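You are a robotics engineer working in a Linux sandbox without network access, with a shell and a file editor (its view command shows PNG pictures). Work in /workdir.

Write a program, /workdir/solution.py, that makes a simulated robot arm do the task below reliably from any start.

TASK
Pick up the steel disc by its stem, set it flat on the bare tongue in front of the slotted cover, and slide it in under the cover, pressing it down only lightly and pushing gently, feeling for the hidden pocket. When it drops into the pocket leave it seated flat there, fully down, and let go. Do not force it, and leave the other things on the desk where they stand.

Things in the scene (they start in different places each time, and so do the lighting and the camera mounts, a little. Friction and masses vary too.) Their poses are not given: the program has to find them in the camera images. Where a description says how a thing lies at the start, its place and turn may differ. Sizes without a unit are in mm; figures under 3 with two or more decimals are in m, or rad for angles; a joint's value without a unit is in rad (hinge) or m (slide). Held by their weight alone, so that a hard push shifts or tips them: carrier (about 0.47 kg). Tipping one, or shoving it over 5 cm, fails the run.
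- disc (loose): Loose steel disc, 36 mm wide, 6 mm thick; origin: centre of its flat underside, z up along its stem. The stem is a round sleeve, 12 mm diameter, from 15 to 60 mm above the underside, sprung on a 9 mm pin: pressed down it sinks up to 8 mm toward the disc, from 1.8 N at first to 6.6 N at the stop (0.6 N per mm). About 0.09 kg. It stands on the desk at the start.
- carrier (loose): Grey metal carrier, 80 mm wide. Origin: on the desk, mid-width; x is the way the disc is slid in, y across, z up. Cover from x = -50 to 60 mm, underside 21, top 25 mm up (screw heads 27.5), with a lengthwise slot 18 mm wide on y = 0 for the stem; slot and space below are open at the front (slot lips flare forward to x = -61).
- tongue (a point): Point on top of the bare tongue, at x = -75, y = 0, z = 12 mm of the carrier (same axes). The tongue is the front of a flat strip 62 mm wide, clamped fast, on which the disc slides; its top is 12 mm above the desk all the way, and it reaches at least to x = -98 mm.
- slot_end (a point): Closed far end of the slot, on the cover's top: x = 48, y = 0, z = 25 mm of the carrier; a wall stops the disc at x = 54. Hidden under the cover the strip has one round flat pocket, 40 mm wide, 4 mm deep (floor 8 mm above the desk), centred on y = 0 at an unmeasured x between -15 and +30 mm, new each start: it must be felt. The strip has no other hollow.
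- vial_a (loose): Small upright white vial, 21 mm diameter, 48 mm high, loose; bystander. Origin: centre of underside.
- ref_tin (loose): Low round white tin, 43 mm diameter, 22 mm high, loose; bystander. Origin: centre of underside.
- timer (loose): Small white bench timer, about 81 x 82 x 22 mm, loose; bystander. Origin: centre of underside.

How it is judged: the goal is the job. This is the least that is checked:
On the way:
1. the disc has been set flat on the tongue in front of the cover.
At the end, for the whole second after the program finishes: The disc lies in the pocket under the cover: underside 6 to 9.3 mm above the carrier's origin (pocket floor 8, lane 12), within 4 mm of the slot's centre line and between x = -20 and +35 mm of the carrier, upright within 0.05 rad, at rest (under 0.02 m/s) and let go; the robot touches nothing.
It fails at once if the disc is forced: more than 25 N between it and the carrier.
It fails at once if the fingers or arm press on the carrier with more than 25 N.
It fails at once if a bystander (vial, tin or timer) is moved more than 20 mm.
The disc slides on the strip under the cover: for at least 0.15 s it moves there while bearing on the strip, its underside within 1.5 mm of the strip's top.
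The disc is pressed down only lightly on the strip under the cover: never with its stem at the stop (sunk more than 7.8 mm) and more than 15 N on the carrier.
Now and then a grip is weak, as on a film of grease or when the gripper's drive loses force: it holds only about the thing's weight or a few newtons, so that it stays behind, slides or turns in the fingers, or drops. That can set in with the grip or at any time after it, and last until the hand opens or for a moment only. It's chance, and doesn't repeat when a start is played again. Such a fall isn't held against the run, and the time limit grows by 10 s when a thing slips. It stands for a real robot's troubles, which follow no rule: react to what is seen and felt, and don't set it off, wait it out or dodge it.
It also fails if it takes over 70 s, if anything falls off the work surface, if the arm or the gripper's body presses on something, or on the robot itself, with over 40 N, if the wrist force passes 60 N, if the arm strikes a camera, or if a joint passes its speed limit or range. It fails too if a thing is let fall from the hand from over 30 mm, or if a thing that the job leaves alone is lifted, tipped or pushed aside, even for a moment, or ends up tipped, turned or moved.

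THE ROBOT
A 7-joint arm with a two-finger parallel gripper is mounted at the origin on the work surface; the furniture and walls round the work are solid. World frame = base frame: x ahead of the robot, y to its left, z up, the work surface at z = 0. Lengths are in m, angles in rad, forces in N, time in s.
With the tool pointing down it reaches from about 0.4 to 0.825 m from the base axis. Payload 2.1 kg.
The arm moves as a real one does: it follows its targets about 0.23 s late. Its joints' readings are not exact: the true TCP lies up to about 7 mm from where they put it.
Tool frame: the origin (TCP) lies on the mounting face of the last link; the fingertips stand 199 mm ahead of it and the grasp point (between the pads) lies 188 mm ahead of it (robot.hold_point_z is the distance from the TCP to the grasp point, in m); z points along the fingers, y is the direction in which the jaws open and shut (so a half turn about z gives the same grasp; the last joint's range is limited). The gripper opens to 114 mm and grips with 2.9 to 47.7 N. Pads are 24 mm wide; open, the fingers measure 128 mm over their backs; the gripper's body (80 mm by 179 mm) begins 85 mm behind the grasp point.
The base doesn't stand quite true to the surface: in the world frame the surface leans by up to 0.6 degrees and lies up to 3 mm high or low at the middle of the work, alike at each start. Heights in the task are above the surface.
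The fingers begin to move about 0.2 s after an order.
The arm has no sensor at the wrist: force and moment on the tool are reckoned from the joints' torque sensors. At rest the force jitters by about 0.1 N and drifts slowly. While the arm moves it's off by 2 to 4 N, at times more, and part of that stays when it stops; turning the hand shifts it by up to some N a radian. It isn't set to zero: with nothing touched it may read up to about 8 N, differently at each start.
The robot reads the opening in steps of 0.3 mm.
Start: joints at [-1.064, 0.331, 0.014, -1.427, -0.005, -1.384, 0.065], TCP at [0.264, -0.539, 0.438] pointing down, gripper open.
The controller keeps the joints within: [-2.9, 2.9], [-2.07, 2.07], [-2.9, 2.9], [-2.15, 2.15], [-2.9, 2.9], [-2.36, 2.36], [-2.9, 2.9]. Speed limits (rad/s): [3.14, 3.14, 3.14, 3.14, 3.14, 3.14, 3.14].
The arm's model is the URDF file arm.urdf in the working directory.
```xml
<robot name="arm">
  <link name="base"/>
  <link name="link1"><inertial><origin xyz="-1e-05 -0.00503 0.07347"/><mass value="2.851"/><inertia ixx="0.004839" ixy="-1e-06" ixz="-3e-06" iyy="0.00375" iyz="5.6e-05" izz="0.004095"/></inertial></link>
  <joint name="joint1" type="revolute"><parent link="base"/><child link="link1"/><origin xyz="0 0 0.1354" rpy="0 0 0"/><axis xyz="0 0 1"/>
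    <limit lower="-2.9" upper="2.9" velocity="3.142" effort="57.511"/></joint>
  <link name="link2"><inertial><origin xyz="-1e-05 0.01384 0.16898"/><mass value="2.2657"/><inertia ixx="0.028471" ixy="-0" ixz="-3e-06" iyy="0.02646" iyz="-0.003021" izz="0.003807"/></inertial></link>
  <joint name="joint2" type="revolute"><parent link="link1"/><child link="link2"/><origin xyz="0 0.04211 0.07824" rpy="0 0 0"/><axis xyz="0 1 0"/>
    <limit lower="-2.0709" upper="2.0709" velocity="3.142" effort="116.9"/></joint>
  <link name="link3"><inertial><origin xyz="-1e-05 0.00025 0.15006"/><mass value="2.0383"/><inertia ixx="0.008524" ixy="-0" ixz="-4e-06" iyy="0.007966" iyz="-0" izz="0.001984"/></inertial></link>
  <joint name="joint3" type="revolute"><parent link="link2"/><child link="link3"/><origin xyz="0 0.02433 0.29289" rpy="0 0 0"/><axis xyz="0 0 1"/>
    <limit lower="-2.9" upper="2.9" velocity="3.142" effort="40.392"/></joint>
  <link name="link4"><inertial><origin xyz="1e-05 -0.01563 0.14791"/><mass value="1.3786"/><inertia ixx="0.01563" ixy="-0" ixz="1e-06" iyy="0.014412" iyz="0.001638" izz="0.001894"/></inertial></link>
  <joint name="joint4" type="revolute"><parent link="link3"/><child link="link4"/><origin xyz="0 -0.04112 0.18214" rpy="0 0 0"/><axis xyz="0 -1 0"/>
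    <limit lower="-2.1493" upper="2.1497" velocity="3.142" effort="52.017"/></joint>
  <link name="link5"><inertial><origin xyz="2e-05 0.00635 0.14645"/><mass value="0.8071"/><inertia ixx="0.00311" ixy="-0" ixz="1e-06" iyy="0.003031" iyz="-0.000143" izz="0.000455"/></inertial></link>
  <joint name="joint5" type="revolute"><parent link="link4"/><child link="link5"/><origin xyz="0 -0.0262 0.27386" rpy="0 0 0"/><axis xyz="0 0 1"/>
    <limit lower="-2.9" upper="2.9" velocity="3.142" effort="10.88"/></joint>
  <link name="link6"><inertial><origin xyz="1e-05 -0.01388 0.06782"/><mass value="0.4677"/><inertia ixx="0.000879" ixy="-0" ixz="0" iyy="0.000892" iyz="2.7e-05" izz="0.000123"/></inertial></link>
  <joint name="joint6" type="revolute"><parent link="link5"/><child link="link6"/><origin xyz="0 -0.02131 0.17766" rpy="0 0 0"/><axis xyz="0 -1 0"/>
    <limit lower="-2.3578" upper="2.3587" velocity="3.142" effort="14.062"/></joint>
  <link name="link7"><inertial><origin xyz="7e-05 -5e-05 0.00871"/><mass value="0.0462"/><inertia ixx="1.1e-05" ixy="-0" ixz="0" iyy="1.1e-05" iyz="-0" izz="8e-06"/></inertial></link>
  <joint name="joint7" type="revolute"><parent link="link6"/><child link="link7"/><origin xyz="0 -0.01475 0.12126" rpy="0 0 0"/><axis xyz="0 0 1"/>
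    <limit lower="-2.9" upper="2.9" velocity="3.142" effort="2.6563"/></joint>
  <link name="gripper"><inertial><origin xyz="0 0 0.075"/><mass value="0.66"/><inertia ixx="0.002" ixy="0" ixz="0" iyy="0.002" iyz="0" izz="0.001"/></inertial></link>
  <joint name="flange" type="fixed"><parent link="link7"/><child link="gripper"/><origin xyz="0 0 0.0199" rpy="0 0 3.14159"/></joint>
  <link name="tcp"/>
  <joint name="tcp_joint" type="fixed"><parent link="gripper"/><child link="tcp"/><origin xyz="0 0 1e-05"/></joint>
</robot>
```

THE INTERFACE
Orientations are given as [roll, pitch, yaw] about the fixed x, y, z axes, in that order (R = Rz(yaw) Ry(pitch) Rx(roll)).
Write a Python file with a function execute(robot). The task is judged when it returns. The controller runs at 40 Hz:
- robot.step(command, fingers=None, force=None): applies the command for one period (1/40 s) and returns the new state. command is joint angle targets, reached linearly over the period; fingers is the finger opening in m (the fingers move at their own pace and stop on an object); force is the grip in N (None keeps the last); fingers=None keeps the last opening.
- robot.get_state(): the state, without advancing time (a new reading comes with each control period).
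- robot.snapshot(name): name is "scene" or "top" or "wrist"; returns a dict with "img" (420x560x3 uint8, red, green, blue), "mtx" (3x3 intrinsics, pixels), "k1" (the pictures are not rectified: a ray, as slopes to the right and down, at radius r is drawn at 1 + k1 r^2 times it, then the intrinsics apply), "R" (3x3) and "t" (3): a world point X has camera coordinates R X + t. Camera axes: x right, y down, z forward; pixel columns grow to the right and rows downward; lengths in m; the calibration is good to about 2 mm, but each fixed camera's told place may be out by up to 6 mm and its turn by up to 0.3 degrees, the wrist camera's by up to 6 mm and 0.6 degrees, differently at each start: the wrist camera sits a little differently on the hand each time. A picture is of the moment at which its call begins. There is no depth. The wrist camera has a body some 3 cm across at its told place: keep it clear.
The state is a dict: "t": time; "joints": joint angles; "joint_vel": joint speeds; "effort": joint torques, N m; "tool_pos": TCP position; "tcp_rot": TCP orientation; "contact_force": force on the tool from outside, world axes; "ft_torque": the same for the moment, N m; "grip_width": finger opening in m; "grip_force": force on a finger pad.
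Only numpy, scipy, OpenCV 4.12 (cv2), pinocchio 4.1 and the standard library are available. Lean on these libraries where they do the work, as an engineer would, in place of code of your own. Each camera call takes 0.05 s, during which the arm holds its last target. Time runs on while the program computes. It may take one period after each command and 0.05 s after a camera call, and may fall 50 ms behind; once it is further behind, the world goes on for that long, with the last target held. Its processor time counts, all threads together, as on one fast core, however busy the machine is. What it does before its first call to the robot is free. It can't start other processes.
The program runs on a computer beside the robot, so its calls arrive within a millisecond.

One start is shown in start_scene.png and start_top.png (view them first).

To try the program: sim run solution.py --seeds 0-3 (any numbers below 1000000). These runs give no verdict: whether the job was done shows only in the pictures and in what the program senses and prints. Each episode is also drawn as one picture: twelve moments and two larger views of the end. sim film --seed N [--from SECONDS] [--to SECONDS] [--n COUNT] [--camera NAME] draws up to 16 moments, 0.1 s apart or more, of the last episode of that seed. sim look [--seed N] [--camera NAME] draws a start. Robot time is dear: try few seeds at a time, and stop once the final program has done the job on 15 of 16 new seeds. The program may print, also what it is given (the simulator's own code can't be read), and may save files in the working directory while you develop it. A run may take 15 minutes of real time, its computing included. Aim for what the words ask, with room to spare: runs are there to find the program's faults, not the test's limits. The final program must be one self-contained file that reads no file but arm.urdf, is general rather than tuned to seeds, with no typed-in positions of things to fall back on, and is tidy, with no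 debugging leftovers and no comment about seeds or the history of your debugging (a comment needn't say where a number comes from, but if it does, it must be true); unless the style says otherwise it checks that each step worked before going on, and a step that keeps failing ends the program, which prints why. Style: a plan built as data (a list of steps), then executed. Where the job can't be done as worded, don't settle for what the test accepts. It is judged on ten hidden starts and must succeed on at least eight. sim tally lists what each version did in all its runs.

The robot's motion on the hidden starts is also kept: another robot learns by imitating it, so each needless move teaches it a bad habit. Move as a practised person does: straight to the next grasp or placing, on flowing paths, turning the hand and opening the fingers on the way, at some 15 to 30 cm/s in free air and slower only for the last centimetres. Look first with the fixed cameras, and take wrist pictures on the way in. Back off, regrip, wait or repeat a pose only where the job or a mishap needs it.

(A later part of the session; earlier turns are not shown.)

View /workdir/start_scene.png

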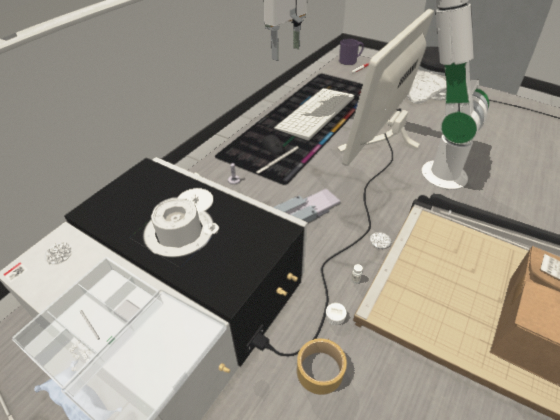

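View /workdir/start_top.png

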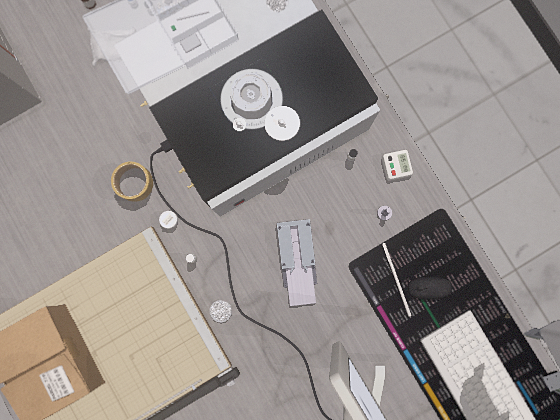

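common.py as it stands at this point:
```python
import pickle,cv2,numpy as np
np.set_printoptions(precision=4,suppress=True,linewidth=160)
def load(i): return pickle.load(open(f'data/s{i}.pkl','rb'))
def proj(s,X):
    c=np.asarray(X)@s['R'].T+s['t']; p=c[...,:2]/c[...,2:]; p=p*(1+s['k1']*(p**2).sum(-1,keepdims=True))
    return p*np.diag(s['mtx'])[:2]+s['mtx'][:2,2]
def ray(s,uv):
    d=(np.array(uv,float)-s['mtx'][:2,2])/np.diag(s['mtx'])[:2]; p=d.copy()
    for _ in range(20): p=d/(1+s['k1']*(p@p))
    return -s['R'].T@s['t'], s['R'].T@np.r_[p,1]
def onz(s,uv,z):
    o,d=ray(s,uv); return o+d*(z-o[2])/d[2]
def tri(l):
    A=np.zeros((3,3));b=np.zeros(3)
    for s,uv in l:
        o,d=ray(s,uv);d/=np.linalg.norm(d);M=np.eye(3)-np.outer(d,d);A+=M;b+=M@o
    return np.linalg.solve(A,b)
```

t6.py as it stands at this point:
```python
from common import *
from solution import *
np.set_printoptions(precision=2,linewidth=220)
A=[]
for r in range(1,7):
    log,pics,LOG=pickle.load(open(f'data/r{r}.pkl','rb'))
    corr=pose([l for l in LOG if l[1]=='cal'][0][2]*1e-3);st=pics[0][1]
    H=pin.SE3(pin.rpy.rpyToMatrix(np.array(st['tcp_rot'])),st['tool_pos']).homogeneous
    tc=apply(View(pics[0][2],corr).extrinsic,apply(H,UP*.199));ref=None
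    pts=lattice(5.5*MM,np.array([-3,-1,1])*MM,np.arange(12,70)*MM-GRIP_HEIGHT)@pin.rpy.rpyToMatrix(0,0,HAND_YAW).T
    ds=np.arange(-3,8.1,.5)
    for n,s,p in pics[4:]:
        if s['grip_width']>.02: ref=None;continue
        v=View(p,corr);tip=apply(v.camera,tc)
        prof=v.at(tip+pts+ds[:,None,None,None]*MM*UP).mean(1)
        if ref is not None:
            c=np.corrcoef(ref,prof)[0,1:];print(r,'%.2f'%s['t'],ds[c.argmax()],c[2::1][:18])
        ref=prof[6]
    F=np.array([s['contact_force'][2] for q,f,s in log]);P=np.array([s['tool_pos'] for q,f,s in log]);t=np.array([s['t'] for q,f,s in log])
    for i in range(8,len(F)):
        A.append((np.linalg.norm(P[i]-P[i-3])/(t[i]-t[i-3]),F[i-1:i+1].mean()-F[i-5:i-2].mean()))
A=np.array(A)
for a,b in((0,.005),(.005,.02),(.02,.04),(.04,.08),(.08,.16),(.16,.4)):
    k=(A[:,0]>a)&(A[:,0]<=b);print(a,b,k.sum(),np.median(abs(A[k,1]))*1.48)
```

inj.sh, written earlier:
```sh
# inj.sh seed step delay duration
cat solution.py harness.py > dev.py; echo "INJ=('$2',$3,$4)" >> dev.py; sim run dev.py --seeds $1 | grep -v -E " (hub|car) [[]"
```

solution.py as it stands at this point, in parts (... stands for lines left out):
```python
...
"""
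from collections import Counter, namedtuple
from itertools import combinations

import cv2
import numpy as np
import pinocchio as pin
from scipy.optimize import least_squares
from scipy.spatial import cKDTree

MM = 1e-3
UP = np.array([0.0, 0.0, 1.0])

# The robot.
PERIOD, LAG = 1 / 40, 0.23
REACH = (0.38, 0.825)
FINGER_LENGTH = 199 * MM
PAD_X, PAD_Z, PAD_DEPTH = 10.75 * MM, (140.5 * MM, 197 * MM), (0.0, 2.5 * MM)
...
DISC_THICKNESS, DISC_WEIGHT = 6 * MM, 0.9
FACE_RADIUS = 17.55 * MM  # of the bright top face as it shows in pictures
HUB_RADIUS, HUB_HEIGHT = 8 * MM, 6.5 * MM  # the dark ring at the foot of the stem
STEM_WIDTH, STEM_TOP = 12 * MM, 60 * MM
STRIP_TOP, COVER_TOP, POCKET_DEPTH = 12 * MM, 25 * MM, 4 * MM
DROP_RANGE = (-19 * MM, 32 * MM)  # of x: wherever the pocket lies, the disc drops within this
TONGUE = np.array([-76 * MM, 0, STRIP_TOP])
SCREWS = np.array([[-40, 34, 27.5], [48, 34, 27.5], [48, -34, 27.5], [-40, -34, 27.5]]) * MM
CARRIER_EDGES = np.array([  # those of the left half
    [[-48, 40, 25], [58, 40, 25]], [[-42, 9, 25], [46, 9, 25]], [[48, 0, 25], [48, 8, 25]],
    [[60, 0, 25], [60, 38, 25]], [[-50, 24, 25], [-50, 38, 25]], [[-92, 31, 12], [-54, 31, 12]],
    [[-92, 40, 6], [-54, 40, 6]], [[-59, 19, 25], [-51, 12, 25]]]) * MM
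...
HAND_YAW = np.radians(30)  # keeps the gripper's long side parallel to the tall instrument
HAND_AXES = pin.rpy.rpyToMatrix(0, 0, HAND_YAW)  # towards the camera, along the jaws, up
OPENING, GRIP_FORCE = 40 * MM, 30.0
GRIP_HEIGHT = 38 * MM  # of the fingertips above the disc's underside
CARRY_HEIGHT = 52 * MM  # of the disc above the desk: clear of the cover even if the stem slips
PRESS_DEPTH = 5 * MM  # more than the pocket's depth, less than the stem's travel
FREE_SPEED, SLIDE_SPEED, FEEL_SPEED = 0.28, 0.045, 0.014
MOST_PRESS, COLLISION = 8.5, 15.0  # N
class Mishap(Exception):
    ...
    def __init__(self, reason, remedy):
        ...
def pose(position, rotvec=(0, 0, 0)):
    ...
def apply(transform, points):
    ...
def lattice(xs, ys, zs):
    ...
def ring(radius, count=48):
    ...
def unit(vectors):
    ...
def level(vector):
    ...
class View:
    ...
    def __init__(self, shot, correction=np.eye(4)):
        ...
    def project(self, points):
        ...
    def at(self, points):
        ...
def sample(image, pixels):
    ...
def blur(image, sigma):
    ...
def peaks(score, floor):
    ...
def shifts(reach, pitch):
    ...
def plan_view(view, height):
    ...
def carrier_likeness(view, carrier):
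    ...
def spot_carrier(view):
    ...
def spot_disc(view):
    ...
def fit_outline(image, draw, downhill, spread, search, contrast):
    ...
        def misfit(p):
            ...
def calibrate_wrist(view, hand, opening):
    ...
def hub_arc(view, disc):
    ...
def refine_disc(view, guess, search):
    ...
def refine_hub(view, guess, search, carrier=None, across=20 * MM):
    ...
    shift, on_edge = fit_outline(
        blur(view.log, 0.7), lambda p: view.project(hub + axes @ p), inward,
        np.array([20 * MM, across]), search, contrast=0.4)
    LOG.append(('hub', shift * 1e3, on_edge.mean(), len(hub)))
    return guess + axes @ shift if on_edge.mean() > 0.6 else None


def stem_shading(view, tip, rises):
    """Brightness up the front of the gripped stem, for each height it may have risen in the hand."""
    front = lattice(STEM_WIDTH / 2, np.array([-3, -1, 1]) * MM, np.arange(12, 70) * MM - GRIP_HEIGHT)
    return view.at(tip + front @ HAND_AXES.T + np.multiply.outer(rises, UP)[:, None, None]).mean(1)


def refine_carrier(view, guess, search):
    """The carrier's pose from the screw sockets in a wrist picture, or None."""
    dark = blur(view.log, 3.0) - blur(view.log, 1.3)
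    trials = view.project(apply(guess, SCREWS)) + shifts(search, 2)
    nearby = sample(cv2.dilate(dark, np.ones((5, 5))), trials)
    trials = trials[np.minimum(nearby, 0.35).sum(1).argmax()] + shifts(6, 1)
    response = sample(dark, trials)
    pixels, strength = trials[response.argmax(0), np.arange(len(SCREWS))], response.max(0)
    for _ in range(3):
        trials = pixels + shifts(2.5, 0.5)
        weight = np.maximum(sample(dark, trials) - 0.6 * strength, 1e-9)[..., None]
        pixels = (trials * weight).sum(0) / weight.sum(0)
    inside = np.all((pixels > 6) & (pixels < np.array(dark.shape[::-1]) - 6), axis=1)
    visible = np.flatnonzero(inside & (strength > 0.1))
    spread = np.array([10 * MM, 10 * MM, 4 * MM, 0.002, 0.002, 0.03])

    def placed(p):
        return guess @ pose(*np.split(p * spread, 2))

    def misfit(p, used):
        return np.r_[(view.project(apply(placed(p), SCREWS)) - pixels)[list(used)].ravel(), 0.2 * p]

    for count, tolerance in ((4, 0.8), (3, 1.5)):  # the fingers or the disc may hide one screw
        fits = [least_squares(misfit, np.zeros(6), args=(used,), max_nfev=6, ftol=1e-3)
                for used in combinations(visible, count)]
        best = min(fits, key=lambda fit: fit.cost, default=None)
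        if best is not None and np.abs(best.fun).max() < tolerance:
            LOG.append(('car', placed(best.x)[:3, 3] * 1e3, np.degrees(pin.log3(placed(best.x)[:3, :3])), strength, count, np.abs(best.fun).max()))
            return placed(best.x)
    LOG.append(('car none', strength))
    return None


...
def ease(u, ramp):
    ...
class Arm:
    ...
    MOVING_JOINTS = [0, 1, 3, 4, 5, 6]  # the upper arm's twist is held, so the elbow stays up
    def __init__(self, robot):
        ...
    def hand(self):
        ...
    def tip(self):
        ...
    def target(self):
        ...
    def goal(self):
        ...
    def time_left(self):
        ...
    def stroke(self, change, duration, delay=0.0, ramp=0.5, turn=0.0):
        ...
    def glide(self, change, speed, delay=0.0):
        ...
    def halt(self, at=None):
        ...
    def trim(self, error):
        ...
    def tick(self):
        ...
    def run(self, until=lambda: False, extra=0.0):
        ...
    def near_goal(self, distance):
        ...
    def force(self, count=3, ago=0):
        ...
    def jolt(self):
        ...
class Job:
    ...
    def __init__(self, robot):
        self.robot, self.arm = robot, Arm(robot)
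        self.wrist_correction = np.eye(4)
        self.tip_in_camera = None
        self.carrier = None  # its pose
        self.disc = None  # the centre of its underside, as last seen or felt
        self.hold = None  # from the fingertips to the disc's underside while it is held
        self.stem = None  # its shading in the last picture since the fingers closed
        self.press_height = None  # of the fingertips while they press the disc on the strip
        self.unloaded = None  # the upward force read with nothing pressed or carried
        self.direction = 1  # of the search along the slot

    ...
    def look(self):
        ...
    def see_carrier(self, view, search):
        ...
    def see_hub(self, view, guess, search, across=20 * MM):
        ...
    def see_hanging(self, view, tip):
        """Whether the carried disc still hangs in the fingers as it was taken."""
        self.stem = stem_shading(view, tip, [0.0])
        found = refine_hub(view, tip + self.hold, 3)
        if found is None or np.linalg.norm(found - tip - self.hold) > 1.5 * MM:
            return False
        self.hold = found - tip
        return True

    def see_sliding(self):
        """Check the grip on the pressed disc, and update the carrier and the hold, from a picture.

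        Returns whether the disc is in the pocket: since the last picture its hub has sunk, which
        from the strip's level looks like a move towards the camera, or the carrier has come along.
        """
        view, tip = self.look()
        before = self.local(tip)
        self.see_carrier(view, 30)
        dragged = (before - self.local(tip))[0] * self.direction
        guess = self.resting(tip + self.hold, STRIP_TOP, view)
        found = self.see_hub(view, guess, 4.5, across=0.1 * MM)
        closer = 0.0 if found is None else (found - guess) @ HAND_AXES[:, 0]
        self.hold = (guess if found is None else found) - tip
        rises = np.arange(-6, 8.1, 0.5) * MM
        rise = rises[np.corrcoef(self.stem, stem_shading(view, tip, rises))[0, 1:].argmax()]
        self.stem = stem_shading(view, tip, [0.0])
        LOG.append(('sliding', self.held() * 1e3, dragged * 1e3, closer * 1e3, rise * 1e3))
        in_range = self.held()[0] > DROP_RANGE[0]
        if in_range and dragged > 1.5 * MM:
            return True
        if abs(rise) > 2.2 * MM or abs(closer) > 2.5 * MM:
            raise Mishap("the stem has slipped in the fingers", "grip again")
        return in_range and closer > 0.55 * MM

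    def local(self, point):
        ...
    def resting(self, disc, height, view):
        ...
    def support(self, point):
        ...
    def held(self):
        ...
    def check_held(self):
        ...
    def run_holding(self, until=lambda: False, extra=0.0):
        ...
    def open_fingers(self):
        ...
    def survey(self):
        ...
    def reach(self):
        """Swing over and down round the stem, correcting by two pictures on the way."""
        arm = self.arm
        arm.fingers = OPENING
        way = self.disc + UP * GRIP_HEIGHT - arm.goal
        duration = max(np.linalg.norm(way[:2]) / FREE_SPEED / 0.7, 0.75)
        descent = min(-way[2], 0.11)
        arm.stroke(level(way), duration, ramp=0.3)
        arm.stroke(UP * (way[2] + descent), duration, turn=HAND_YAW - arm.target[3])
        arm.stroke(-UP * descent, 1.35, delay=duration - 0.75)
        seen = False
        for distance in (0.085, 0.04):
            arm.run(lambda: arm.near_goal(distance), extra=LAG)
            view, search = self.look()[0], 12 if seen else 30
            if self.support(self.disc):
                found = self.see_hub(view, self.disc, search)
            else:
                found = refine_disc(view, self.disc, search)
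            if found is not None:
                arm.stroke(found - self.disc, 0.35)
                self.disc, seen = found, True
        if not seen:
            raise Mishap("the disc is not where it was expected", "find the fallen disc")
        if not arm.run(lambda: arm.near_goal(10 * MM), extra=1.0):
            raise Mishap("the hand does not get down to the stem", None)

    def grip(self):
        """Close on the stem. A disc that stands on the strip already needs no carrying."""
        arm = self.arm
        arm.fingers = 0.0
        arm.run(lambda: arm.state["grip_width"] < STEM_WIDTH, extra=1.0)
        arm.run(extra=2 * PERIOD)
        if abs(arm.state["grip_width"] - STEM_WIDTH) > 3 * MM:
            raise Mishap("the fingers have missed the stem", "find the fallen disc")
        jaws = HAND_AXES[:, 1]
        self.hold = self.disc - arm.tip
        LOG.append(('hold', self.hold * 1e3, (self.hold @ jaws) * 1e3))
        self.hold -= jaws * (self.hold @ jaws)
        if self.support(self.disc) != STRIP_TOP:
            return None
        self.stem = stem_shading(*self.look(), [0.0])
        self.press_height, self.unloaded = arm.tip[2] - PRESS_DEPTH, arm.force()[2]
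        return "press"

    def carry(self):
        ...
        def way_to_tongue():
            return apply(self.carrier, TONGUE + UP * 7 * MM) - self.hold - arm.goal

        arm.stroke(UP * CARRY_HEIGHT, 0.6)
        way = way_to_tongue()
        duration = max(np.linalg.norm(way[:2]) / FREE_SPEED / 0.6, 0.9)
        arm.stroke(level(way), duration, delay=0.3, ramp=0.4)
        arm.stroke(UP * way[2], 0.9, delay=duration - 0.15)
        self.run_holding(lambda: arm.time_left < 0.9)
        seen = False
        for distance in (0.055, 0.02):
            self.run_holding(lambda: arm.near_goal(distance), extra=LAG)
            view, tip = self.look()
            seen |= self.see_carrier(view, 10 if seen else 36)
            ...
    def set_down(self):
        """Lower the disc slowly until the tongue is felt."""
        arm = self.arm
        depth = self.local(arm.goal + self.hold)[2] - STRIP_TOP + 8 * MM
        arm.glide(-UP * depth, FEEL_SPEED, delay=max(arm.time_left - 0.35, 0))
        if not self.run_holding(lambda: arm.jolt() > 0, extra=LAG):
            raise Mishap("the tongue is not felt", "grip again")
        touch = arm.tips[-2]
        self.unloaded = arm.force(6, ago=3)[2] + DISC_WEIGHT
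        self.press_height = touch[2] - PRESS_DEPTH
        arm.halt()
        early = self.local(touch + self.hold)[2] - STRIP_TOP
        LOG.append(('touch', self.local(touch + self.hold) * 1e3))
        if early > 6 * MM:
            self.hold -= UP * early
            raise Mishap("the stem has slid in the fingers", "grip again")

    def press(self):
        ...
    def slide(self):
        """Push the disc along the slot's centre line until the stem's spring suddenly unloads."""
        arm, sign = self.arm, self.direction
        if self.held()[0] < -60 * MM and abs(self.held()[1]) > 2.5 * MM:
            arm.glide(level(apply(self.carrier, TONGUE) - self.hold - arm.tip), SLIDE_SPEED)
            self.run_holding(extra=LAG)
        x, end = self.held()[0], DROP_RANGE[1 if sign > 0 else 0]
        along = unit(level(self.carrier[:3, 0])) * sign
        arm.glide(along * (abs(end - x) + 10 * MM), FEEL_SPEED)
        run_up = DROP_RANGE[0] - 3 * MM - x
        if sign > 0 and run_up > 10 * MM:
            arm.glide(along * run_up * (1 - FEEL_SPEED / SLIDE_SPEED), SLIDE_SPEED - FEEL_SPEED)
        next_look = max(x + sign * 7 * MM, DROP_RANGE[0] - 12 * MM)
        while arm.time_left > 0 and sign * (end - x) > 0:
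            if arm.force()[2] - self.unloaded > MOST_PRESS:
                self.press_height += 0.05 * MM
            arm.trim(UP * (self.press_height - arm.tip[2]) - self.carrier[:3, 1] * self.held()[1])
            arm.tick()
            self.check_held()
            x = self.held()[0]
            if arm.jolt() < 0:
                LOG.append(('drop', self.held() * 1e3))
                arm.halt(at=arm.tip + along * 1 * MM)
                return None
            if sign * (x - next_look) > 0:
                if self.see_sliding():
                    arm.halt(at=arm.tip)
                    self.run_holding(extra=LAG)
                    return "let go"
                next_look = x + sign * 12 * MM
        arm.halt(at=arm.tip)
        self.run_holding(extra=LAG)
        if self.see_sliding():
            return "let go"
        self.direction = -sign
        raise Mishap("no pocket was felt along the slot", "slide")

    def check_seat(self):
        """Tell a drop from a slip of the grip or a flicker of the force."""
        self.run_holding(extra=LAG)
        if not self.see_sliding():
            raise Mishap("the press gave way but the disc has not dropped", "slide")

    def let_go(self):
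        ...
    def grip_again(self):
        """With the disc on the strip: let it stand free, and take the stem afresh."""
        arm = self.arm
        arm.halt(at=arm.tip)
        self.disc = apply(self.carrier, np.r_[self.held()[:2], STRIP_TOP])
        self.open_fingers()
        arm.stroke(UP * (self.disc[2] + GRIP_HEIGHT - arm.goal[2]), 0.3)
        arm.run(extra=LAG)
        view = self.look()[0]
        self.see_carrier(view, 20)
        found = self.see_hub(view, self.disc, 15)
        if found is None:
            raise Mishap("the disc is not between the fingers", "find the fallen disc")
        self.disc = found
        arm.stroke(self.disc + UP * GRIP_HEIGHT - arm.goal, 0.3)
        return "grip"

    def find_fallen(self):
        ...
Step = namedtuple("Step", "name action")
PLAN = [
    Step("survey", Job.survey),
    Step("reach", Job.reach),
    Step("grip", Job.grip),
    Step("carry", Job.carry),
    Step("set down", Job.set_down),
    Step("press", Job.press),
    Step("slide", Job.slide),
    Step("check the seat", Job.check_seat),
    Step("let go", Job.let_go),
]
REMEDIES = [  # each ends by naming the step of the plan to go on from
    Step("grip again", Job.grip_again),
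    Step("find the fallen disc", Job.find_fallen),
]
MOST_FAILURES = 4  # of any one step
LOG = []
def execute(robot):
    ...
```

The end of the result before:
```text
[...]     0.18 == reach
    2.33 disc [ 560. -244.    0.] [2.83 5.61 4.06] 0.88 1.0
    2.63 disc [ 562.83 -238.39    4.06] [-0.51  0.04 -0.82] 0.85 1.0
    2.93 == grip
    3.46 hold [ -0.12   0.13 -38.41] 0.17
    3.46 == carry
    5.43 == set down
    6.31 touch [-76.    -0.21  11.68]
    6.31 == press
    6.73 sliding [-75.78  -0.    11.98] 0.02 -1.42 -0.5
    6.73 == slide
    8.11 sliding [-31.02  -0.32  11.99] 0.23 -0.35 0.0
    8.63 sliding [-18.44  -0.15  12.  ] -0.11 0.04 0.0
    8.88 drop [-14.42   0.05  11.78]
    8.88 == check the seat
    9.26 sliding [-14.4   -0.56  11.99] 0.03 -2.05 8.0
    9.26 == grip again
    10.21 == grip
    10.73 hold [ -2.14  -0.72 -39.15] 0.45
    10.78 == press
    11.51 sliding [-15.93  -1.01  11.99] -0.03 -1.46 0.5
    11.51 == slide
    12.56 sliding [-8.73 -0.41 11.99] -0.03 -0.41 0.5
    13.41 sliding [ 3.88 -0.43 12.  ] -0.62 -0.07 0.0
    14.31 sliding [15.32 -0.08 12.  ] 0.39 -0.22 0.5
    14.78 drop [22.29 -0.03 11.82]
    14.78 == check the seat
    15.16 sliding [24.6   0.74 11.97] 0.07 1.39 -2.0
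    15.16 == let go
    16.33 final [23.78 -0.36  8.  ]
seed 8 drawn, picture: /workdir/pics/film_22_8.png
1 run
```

```bash
cd /workdir; cat > t6.py <<'E'
from common import *
from solution import *
import sys,glob
from scipy.ndimage import gaussian_filter1d as gf
np.set_printoptions(precision=2,linewidth=220)
ds=np.arange(-6,8.1,.5)
for r in range(1,len(glob.glob('data/r*.pkl'))):
    log,pics,LOG=pickle.load(open(f'data/r{r}.pkl','rb'))
    corr=pose([l for l in LOG if l[1]=='cal'][0][2]*1e-3);st=pics[0][1]
    H=pin.SE3(pin.rpy.rpyToMatrix(np.array(st['tcp_rot'])),st['tool_pos']).homogeneous
    tc=apply(View(pics[0][2],corr).extrinsic,apply(H,UP*.199))
    for name,fn in (('raw',lambda p:p),('hp8',lambda p:p-gf(p,8,axis=1)),('dog',lambda p:gf(p,1.5,axis=1,order=1))):
      ref=None;o=[]
      for n,s,p in pics[4:]:
        if s['grip_width']>.02: ref=None;continue
        v=View(p,corr);prof=fn(stem_shading(v,apply(v.camera,tc),ds*MM))
        if ref is not None:
            c=np.corrcoef(ref,prof)[0,1:];o.append('%4.1f(%.2f)'%(ds[c.argmax()],c.max()))
        ref=prof[12]
      print(r,name,*o)
E
python3 t6.py; python3 show.py 8 6
```

View /workdir/z.png

```text
1 raw  0.0(1.00)  0.0(1.00)  0.0(0.99)  0.0(1.00)  0.0(0.99)  0.0(0.99)  0.5(0.99)
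1 hp8  0.0(0.99)  0.0(0.99)  0.0(0.97)  0.0(0.99)  0.0(0.98)  0.0(0.98)  0.0(0.98)
1 dog  0.0(0.99)  0.0(0.99)  0.0(0.96)  0.0(0.98)  0.0(0.97)  0.0(0.98)  0.5(0.97)
2 raw  0.0(0.99) -0.5(0.96)  0.0(0.92)  0.0(0.99)  0.0(1.00)  1.5(0.96) -1.0(0.96)  0.0(0.99)  0.5(0.95)
2 hp8  0.0(0.99)  0.0(0.93)  0.0(0.91)  0.0(0.97)  0.0(0.99)  1.0(0.89) -1.0(0.88)  0.0(0.95)  0.5(0.94)
2 dog  0.0(0.99)  0.0(0.93)  0.0(0.90)  0.0(0.97)  0.0(0.99)  1.0(0.88) -1.0(0.87)  0.0(0.95)  0.5(0.94)
3 raw  0.0(0.99)  0.0(0.99)  0.0(0.99)  0.0(1.00)  0.0(0.99)  0.0(0.99)
3 hp8  0.0(0.99)  0.0(0.99)  0.0(0.99)  0.0(0.99)  0.0(0.98)  0.0(0.98)
3 dog  0.0(0.98)  0.0(0.99)  0.0(0.99)  0.0(0.99)  0.0(0.98)  0.0(0.98)
4 raw  0.0(1.00)  0.0(1.00)  0.0(0.99)  0.0(1.00)  0.0(1.00)  0.0(1.00)  0.0(1.00)  0.5(1.00)
4 hp8  0.0(0.99)  0.0(0.99)  0.0(0.98)  0.0(0.99)  0.0(0.99)  0.0(0.99)  0.0(0.99)  0.0(0.99)
4 dog  0.0(0.98)  0.0(0.99)  0.0(0.98)  0.0(0.99)  0.0(0.99)  0.0(0.99)  0.0(0.99)  0.0(0.98)
5 raw  0.0(0.99)  0.0(0.99)  0.5(0.98)  0.0(0.99)  0.0(0.99)  0.0(0.99)  0.0(0.99) -0.5(0.99)  0.5(0.97)
5 hp8  0.0(0.97)  0.0(0.97)  0.5(0.92)  0.0(0.95)  0.0(0.98) -0.5(0.97)  0.0(0.97) -0.5(0.96)  0.0(0.89)
5 dog  0.0(0.95)  0.0(0.95)  0.5(0.91)  0.0(0.94)  0.0(0.97) -0.5(0.98)  0.5(0.97) -0.5(0.96)  0.0(0.89)
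6 raw  0.0(1.00)  0.5(0.99)  0.0(1.00)  0.0(1.00)  0.0(1.00) -0.5(1.00)  0.5(1.00)
6 hp8  0.0(0.98)  0.0(0.97)  0.0(0.98)  0.0(0.99)  0.0(0.98) -0.5(0.99)  0.5(0.98)
6 dog  0.0(0.98)  0.5(0.96)  0.0(0.98)  0.0(0.99)  0.0(0.98) -0.5(0.99)  0.5(0.98)
7 raw  0.0(0.99)  0.0(0.98)  0.0(0.99)  0.0(0.99)  0.0(0.98)
7 hp8  0.0(0.97)  0.5(0.96)  0.0(0.98)  0.0(0.96)  0.0(0.94)
7 dog  0.5(0.96)  0.5(0.96)  0.0(0.97)  0.0(0.94) -0.5(0.92)
8 raw  0.0(1.00) -0.5(0.99)  0.0(1.00)  0.0(1.00)  8.0(0.89)  0.5(0.95)  0.5(0.99)  0.0(0.99)  0.5(0.99) -2.0(0.81)
8 hp8  0.0(0.99)  0.0(0.98)  0.0(0.99)  0.0(0.99)  8.0(0.75)  0.5(0.95)  0.5(0.98)  0.0(0.98)  0.5(0.98) -2.0(0.89)
8 dog  0.0(0.98)  0.0(0.97)  0.0(0.99)  0.0(0.99)  8.0(0.61)  0.5(0.95)  0.5(0.97)  0.0(0.98)  0.5(0.98) -1.5(0.89)
```

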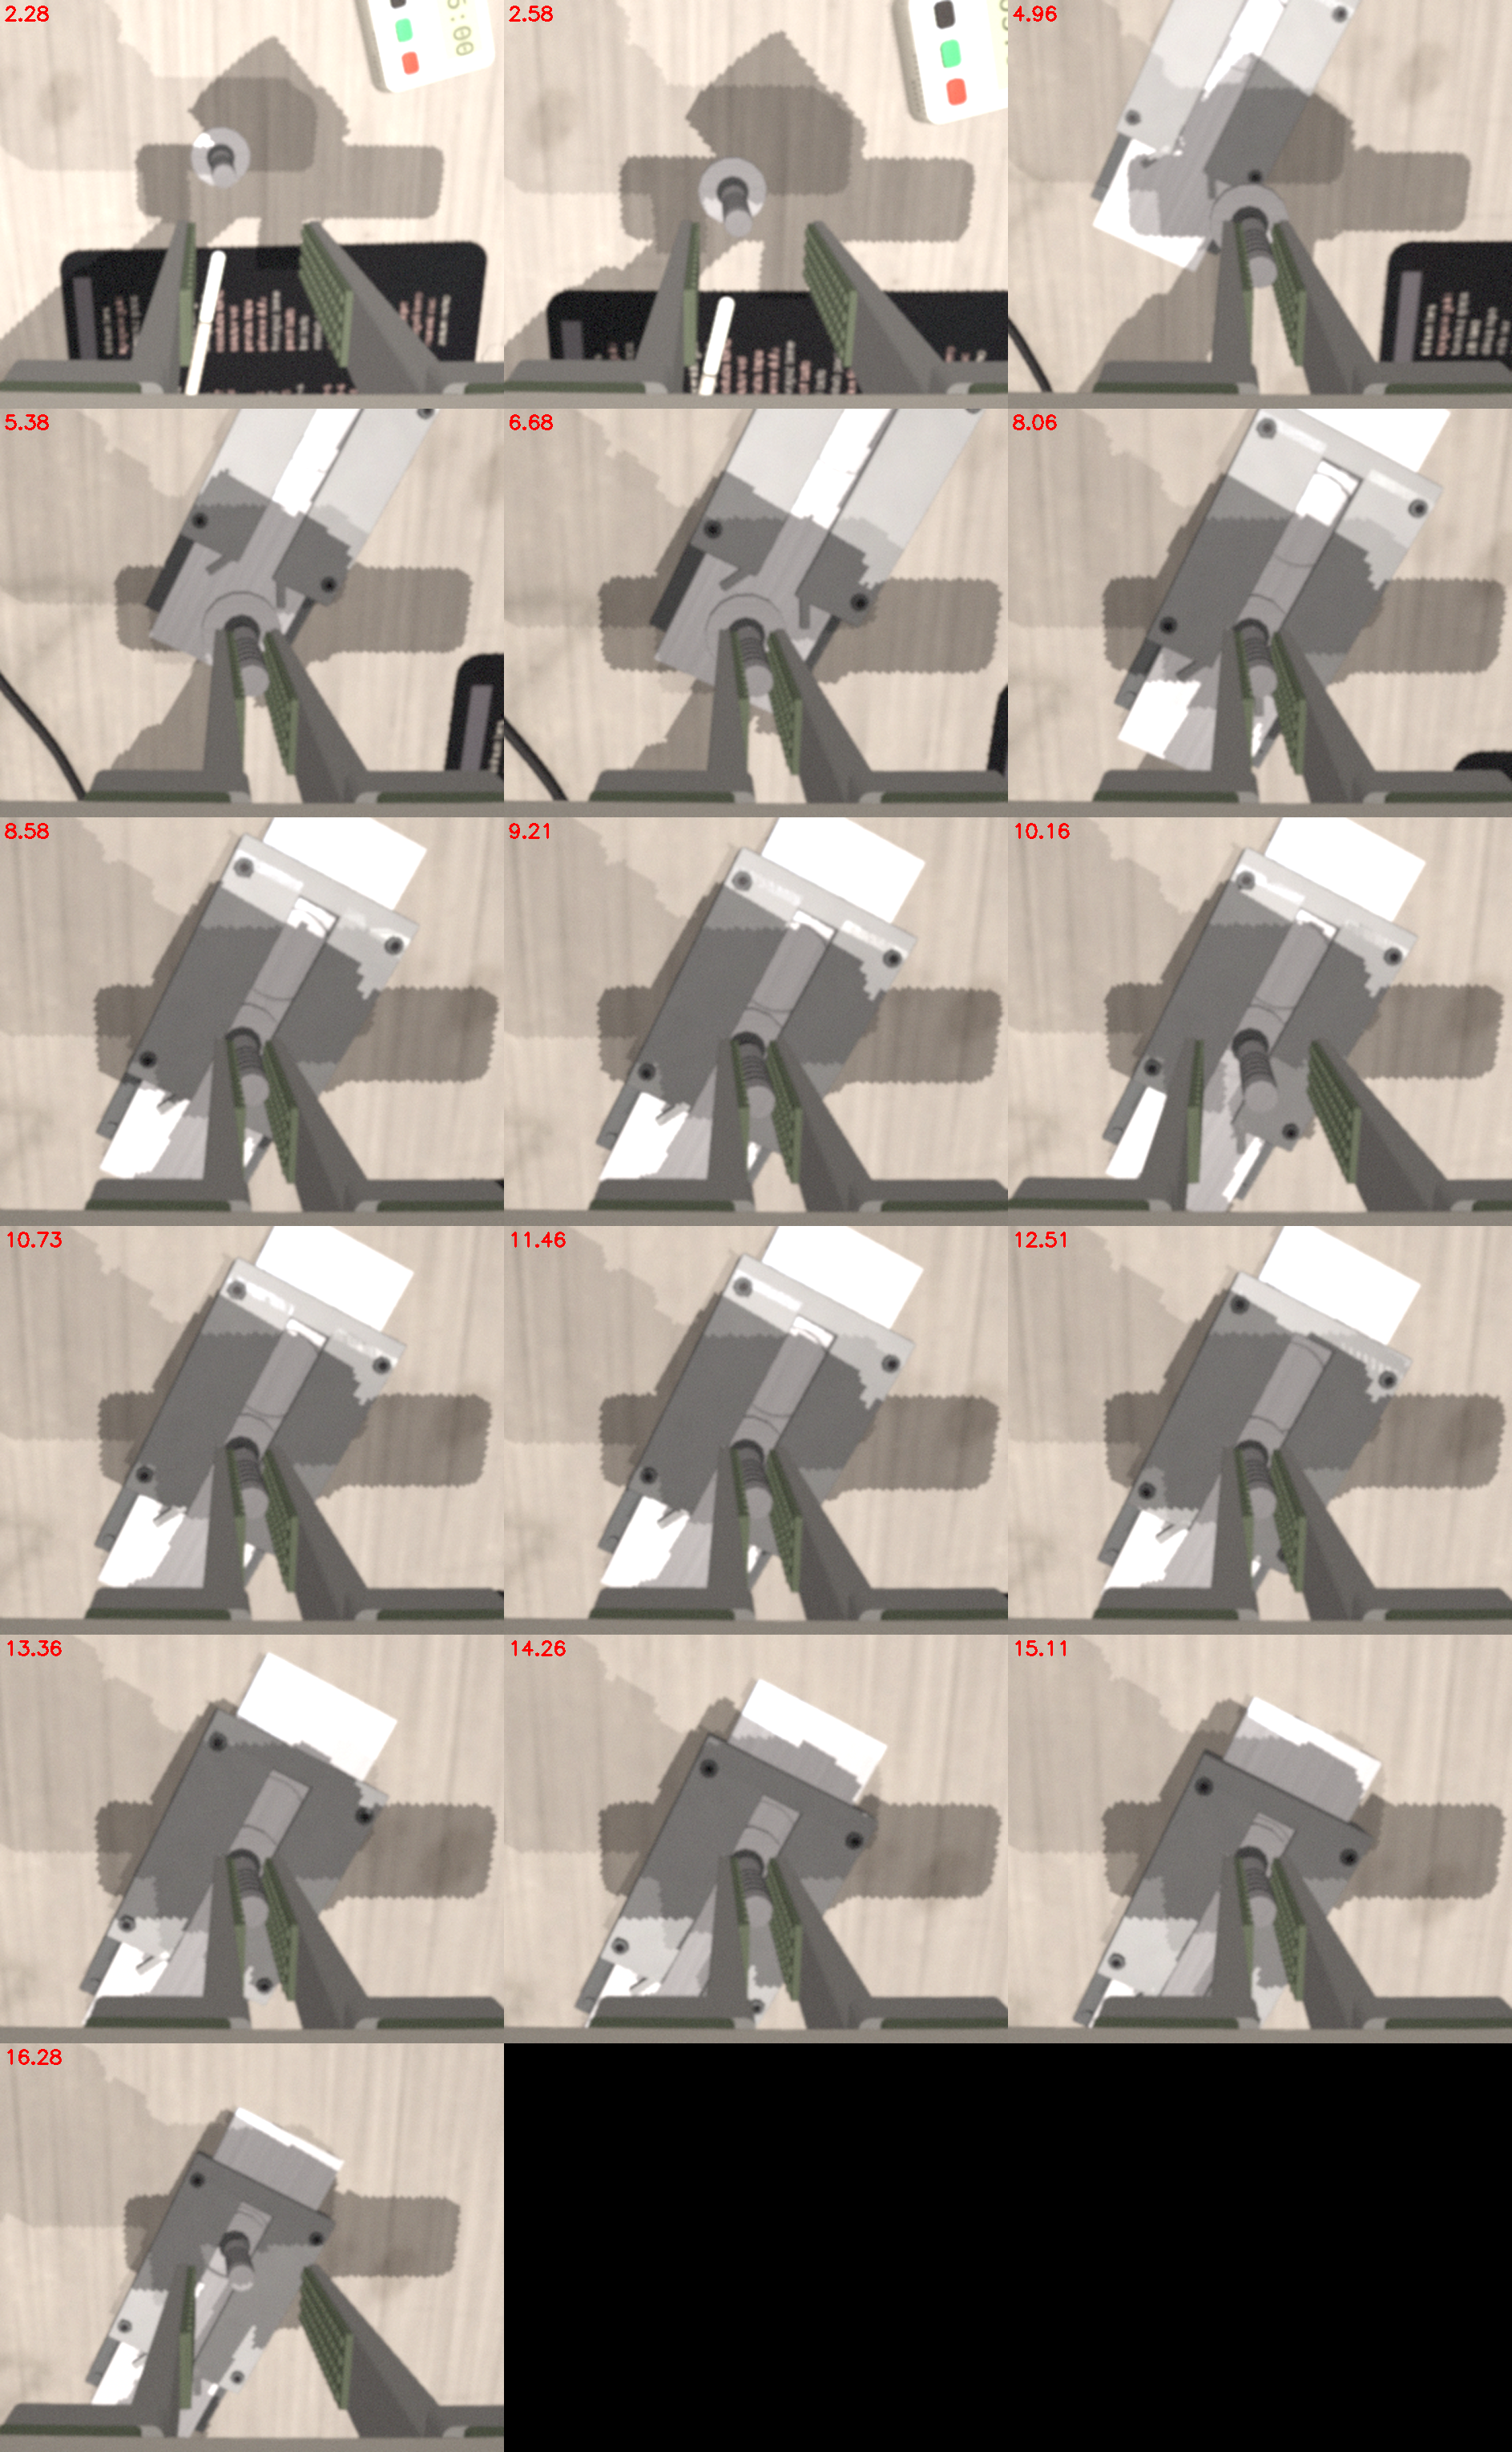

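```bash
cd /workdir; python3 - <<'E'
s=open('solution.py').read()
def rep(a,b,new):
    global s
    i=s.index(a);j=s.index(b,i) if b else len(s);s=s[:i]+new+s[j:]
def sub(a,b):
    global s
    assert s.count(a)==1,a
    s=s.replace(a,b)
rep('def stem_shading','def refine_carrier','''def stem_pattern(view, disc, rises=(0.0,)):
    """The edges up the front of the stem, as one row for each height by which it may have risen."""
    front = lattice(STEM_WIDTH / 2, np.array([-3, -1, 1]) * MM, np.arange(12, 70) * MM)
    points = disc + front @ HAND_AXES.T + np.outer(rises, UP)[:, None, None]
    return gaussian_filter1d(view.at(points).mean(1), 1.5, axis=1, order=1)


''')
sub("from scipy.optimize","from scipy.ndimage import gaussian_filter1d\nfrom scipy.optimize")
sub("        self.stem = None  # its shading in the last picture since the fingers closed\n","        self.first_hold = None  # the same, when the fingers closed\n        self.stem = None  # the stem's pattern in the last picture since then\n")
s=s.replace("stem_shading(view, tip, [0.0])","stem_pattern(view, tip + self.first_hold)")
sub("        self.stem = stem_shading(*self.look(), [0.0])\n","        view, tip = self.look()\n        self.stem = stem_pattern(view, tip + self.first_hold)\n")
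sub("        self.hold -= jaws * (self.hold @ jaws)\n","        self.hold = self.first_hold = self.hold - jaws * (self.hold @ jaws)\n")
sub("            self.hold -= UP * early\n","            self.hold = self.hold - UP * early\n")
rep('    def see_sliding','    def local','''    def see_stem_rise(self, view, tip):
        """How far the stem has moved up in the fingers since the last picture."""
        rises = np.arange(-6, 8.1, 0.5) * MM
        patterns = stem_pattern(view, tip + self.first_hold, rises)
        rise = rises[np.corrcoef(self.stem, patterns)[0, 1:].argmax()]
        self.stem = stem_pattern(view, tip + self.first_hold)
        return rise

    def see_sliding(self, drop_felt=False):
        """Check the grip on the pressed disc, and update the carrier and the hold, from a picture.

        Returns whether the disc is in the pocket. After a felt drop the hub must have sunk, which
        at the strip's level looks like a move towards the camera. A drop that was missed, as in a
        regrip, shows in that the carrier has begun to come along.
        """
        view, tip = self.look()
        before = self.local(tip)
        self.see_carrier(view, 30)
        dragged = (before - self.local(tip))[0] * self.direction
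        guess = self.resting(tip + self.hold, STRIP_TOP, view)
        found = self.see_hub(view, guess, 4.5, across=0.1 * MM)
        self.hold = (guess if found is None else found) - tip
        closer = (tip + self.hold - guess) @ HAND_AXES[:, 0]
        rise = self.see_stem_rise(view, tip)
        LOG.append(('sliding', self.held() * 1e3, dragged * 1e3, closer * 1e3, rise * 1e3, found is None))
        in_range = self.held()[0] > DROP_RANGE[0]
        if in_range and dragged > 2.5 * MM:
            return True
        if abs(rise) > 2.2 * MM or abs(closer) > 2.5 * MM:
            raise Mishap("the stem has slipped in the fingers", "grip again")
        return in_range and drop_felt and (found is None or closer > 0.5 * MM)

''')
sub("""extra=1.0)
        self.see_sliding()""","""extra=1.0)
        self.hold = self.hold + UP * (self.press_height + PRESS_DEPTH - arm.tip[2])
        self.see_sliding()""")
sub("x + sign * 7 * MM","x + sign * 8 * MM")
sub("        if not self.see_sliding():","        if not self.see_sliding(drop_felt=True):")
sub('''        arm.stroke(self.disc + UP * GRIP_HEIGHT - arm.goal, 0.3)
''','''        arm.stroke(self.disc + UP * GRIP_HEIGHT - arm.goal, 0.3)
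        arm.run(lambda: arm.near_goal(1.5 * MM), extra=LAG)
''')
open('solution.py','w').write(s)
E
./inj.sh 9 carry -0.0 0.6;  ./inj.sh 7 carry 1.35 0.2; ./inj.sh 8 slide 4.55 0.3
```

```text
seed 9: ran (18.4 s, 0.07 s of it while the program computed)
  peaks (forces smoothed over 0.04 s; joint_speed as a share of its limit): {'wrist_N': 5.35, 'joint_speed': 0.28}
  printed:
    At 'carry': the disc has slipped out of the fingers. Next: find the fallen disc.
    The disc is seated at x = 17 mm of the carrier.
    run 9
    0.0 == survey
    0.1 cal [ 2.18 -0.33 -3.  ] 0.81
    0.17 == reach
    2.58 disc [ 632. -246.    0.] [-3.63  2.28  0.8 ] 0.88 1.0
    2.92 disc [ 628.37 -243.72    0.8 ] [-0.55 -0.24  0.33] 0.85 0.94
    3.17 == grip
    3.7 hold [  0.38   0.85 -38.4 ] 0.55
    3.7 == carry
    4.6 == find the fallen disc
    5.8 disc [ 613.83 -230.87    2.06] [ 11.76 -11.19  -0.61] 0.82 1.0
    5.8 == reach
    5.85 disc [ 625.6  -242.06    1.45] [-0.02  0.04  0.3 ] 0.83 0.94
    6.6 disc [ 625.58 -242.02    1.75] [-0.03 -0.11 -0.38] 0.81 1.0
    7.08 == grip
    7.6 hold [ -0.06   0.09 -38.47] 0.11
    7.6 == carry
    9.7 == set down
    10.7 touch [-75.87   0.23   9.94]
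    10.7 == press
    11.12 sliding [-75.14   0.86  11.97] -0.19 -0.12 0.0 False
    11.12 == slide
    12.5 sliding [-30.66  -0.31  11.98] 0.32 -0.44 0.0 False
    13.05 sliding [-18.2   -0.1   11.99] -0.17 -0.17 0.0 False
    13.95 sliding [-6.16 -0.21 11.96] -0.09 0.05 0.0 False
    14.88 sliding [ 5.88  0.04 11.97] -0.09 -0.15 0.0 False
    15.55 drop [15.67  0.01 11.79]
    15.55 == check the seat
    15.93 sliding [17.81  0.82 11.96] -0.02 1.16 0.0 False
    15.93 == let go
    17.1 final [16.93  0.35  8.  ]
seed 9 drawn, picture: /workdir/pics/film_23_9.png
1 run
seed 7: ran (13.73 s, 0.13 s of it while the program computed)
  peaks (forces smoothed over 0.04 s; joint_speed as a share of its limit): {'wrist_N': 1.97, 'joint_speed': 0.3}
  printed:
    The disc or the carrier is not seen as expected: feeling down from higher up.
    At 'carry': the disc has slipped out of the fingers. Next: find the fallen disc.
    At 'reach': the disc is not where it was expected. Next: find the fallen disc.
    Giving up at 'reach': the hand does not get down to the stem.
    run 10
    0.0 == survey
    0.1 cal [-1.41 -0.13 -1.82] 0.69
    0.18 == reach
    2.41 disc [ 576. -238.    0.] [-1.54  3.47  4.5 ] 0.9 1.0
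    2.71 disc [ 574.46 -234.53    4.5 ] [ 0.2  -0.12 -1.03] 0.75 1.0
    3.01 == grip
    3.53 hold [  0.18   0.75 -38.43] 0.56
    3.53 == carry
    5.36 == find the fallen disc
    6.56 disc [462.03 -30.23   2.67] [ -9.91 -30.45  -0.81] 0.26 0.0
    6.56 == reach
    7.26 == find the fallen disc
    8.46 disc [429.57 -14.5    2.28] [-36.25   9.66  -1.2 ] 0.1 0.59
    9.71 disc [429.57 -14.49   1.51] [-51.29   4.26   7.56] 0.15 0.73
    9.71 == reach
    10.46 disc [378.28 -10.23   9.06] [-41.97   1.08 -50.87] 0.06 0.82
    11.41 disc [336.31  -9.16 -41.8 ] [2.2  1.4  0.68] 0.14 0.0
seed 7 drawn, picture: /workdir/pics/film_24_7.png
1 run
seed 8: ran (18.25 s, 0.07 s of it while the program computed)
  peaks (forces smoothed over 0.04 s; joint_speed as a share of its limit): {'wrist_N': 5.21, 'joint_speed': 0.32}
  printed:
    At 'check the seat': the stem has slipped in the fingers. Next: grip again.
    The disc is seated at x = 25 mm of the carrier.
    run 11
    0.0 == survey
    0.1 cal [-1.8   1.82 -1.45] 0.68
    0.17 == reach
    2.33 disc [ 560. -244.    0.] [2.87 5.65 4.25] 0.89 1.0
    2.62 disc [ 562.87 -238.35    4.25] [-0.48  0.   -0.85] 0.83 1.0
    2.92 == grip
    3.45 hold [ -0.11   0.15 -38.42] 0.18
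    3.45 == carry
    5.42 == set down
    6.28 touch [-75.96  -0.21  12.03]
    6.28 == press
    6.7 sliding [-75.77  -0.08  11.99] -0.04 -0.09 0.0 False
    6.7 == slide
    8.07 sliding [-31.09  -0.48  11.99] 0.28 -0.35 0.5 False
    8.6 sliding [-18.46  -0.21  12.  ] -0.26 -0.06 0.0 False
    9.5 sliding [-6.35 -0.26 12.  ] -0.17 0.01 0.0 False
    10.43 sliding [ 5.68 -0.41 11.99] 0.03 -0.1 0.0 False
    11.35 sliding [17.82  0.02 11.99] 0.21 -0.11 0.5 False
    11.55 drop [24.59  0.27 12.33]
    11.55 == check the seat
    11.93 sliding [22.87 -0.02 11.98] -0.15 -2.13 -6.0 False
    11.93 == grip again
    12.95 == grip
    13.47 hold [ -1.25  -0.63 -38.75] 0.08
    13.53 == press
    14.3 sliding [23.17  0.24 11.98] -0.12 -0.14 0.0 False
    14.3 == slide
    15.45 sliding [27.03 -0.89 11.99] 3.79 -0.61 0.5 False
    15.78 == let go
    16.95 final [24.73 -0.64  8.  ]
seed 8 drawn, picture: /workdir/pics/film_25_8.png
1 run
```

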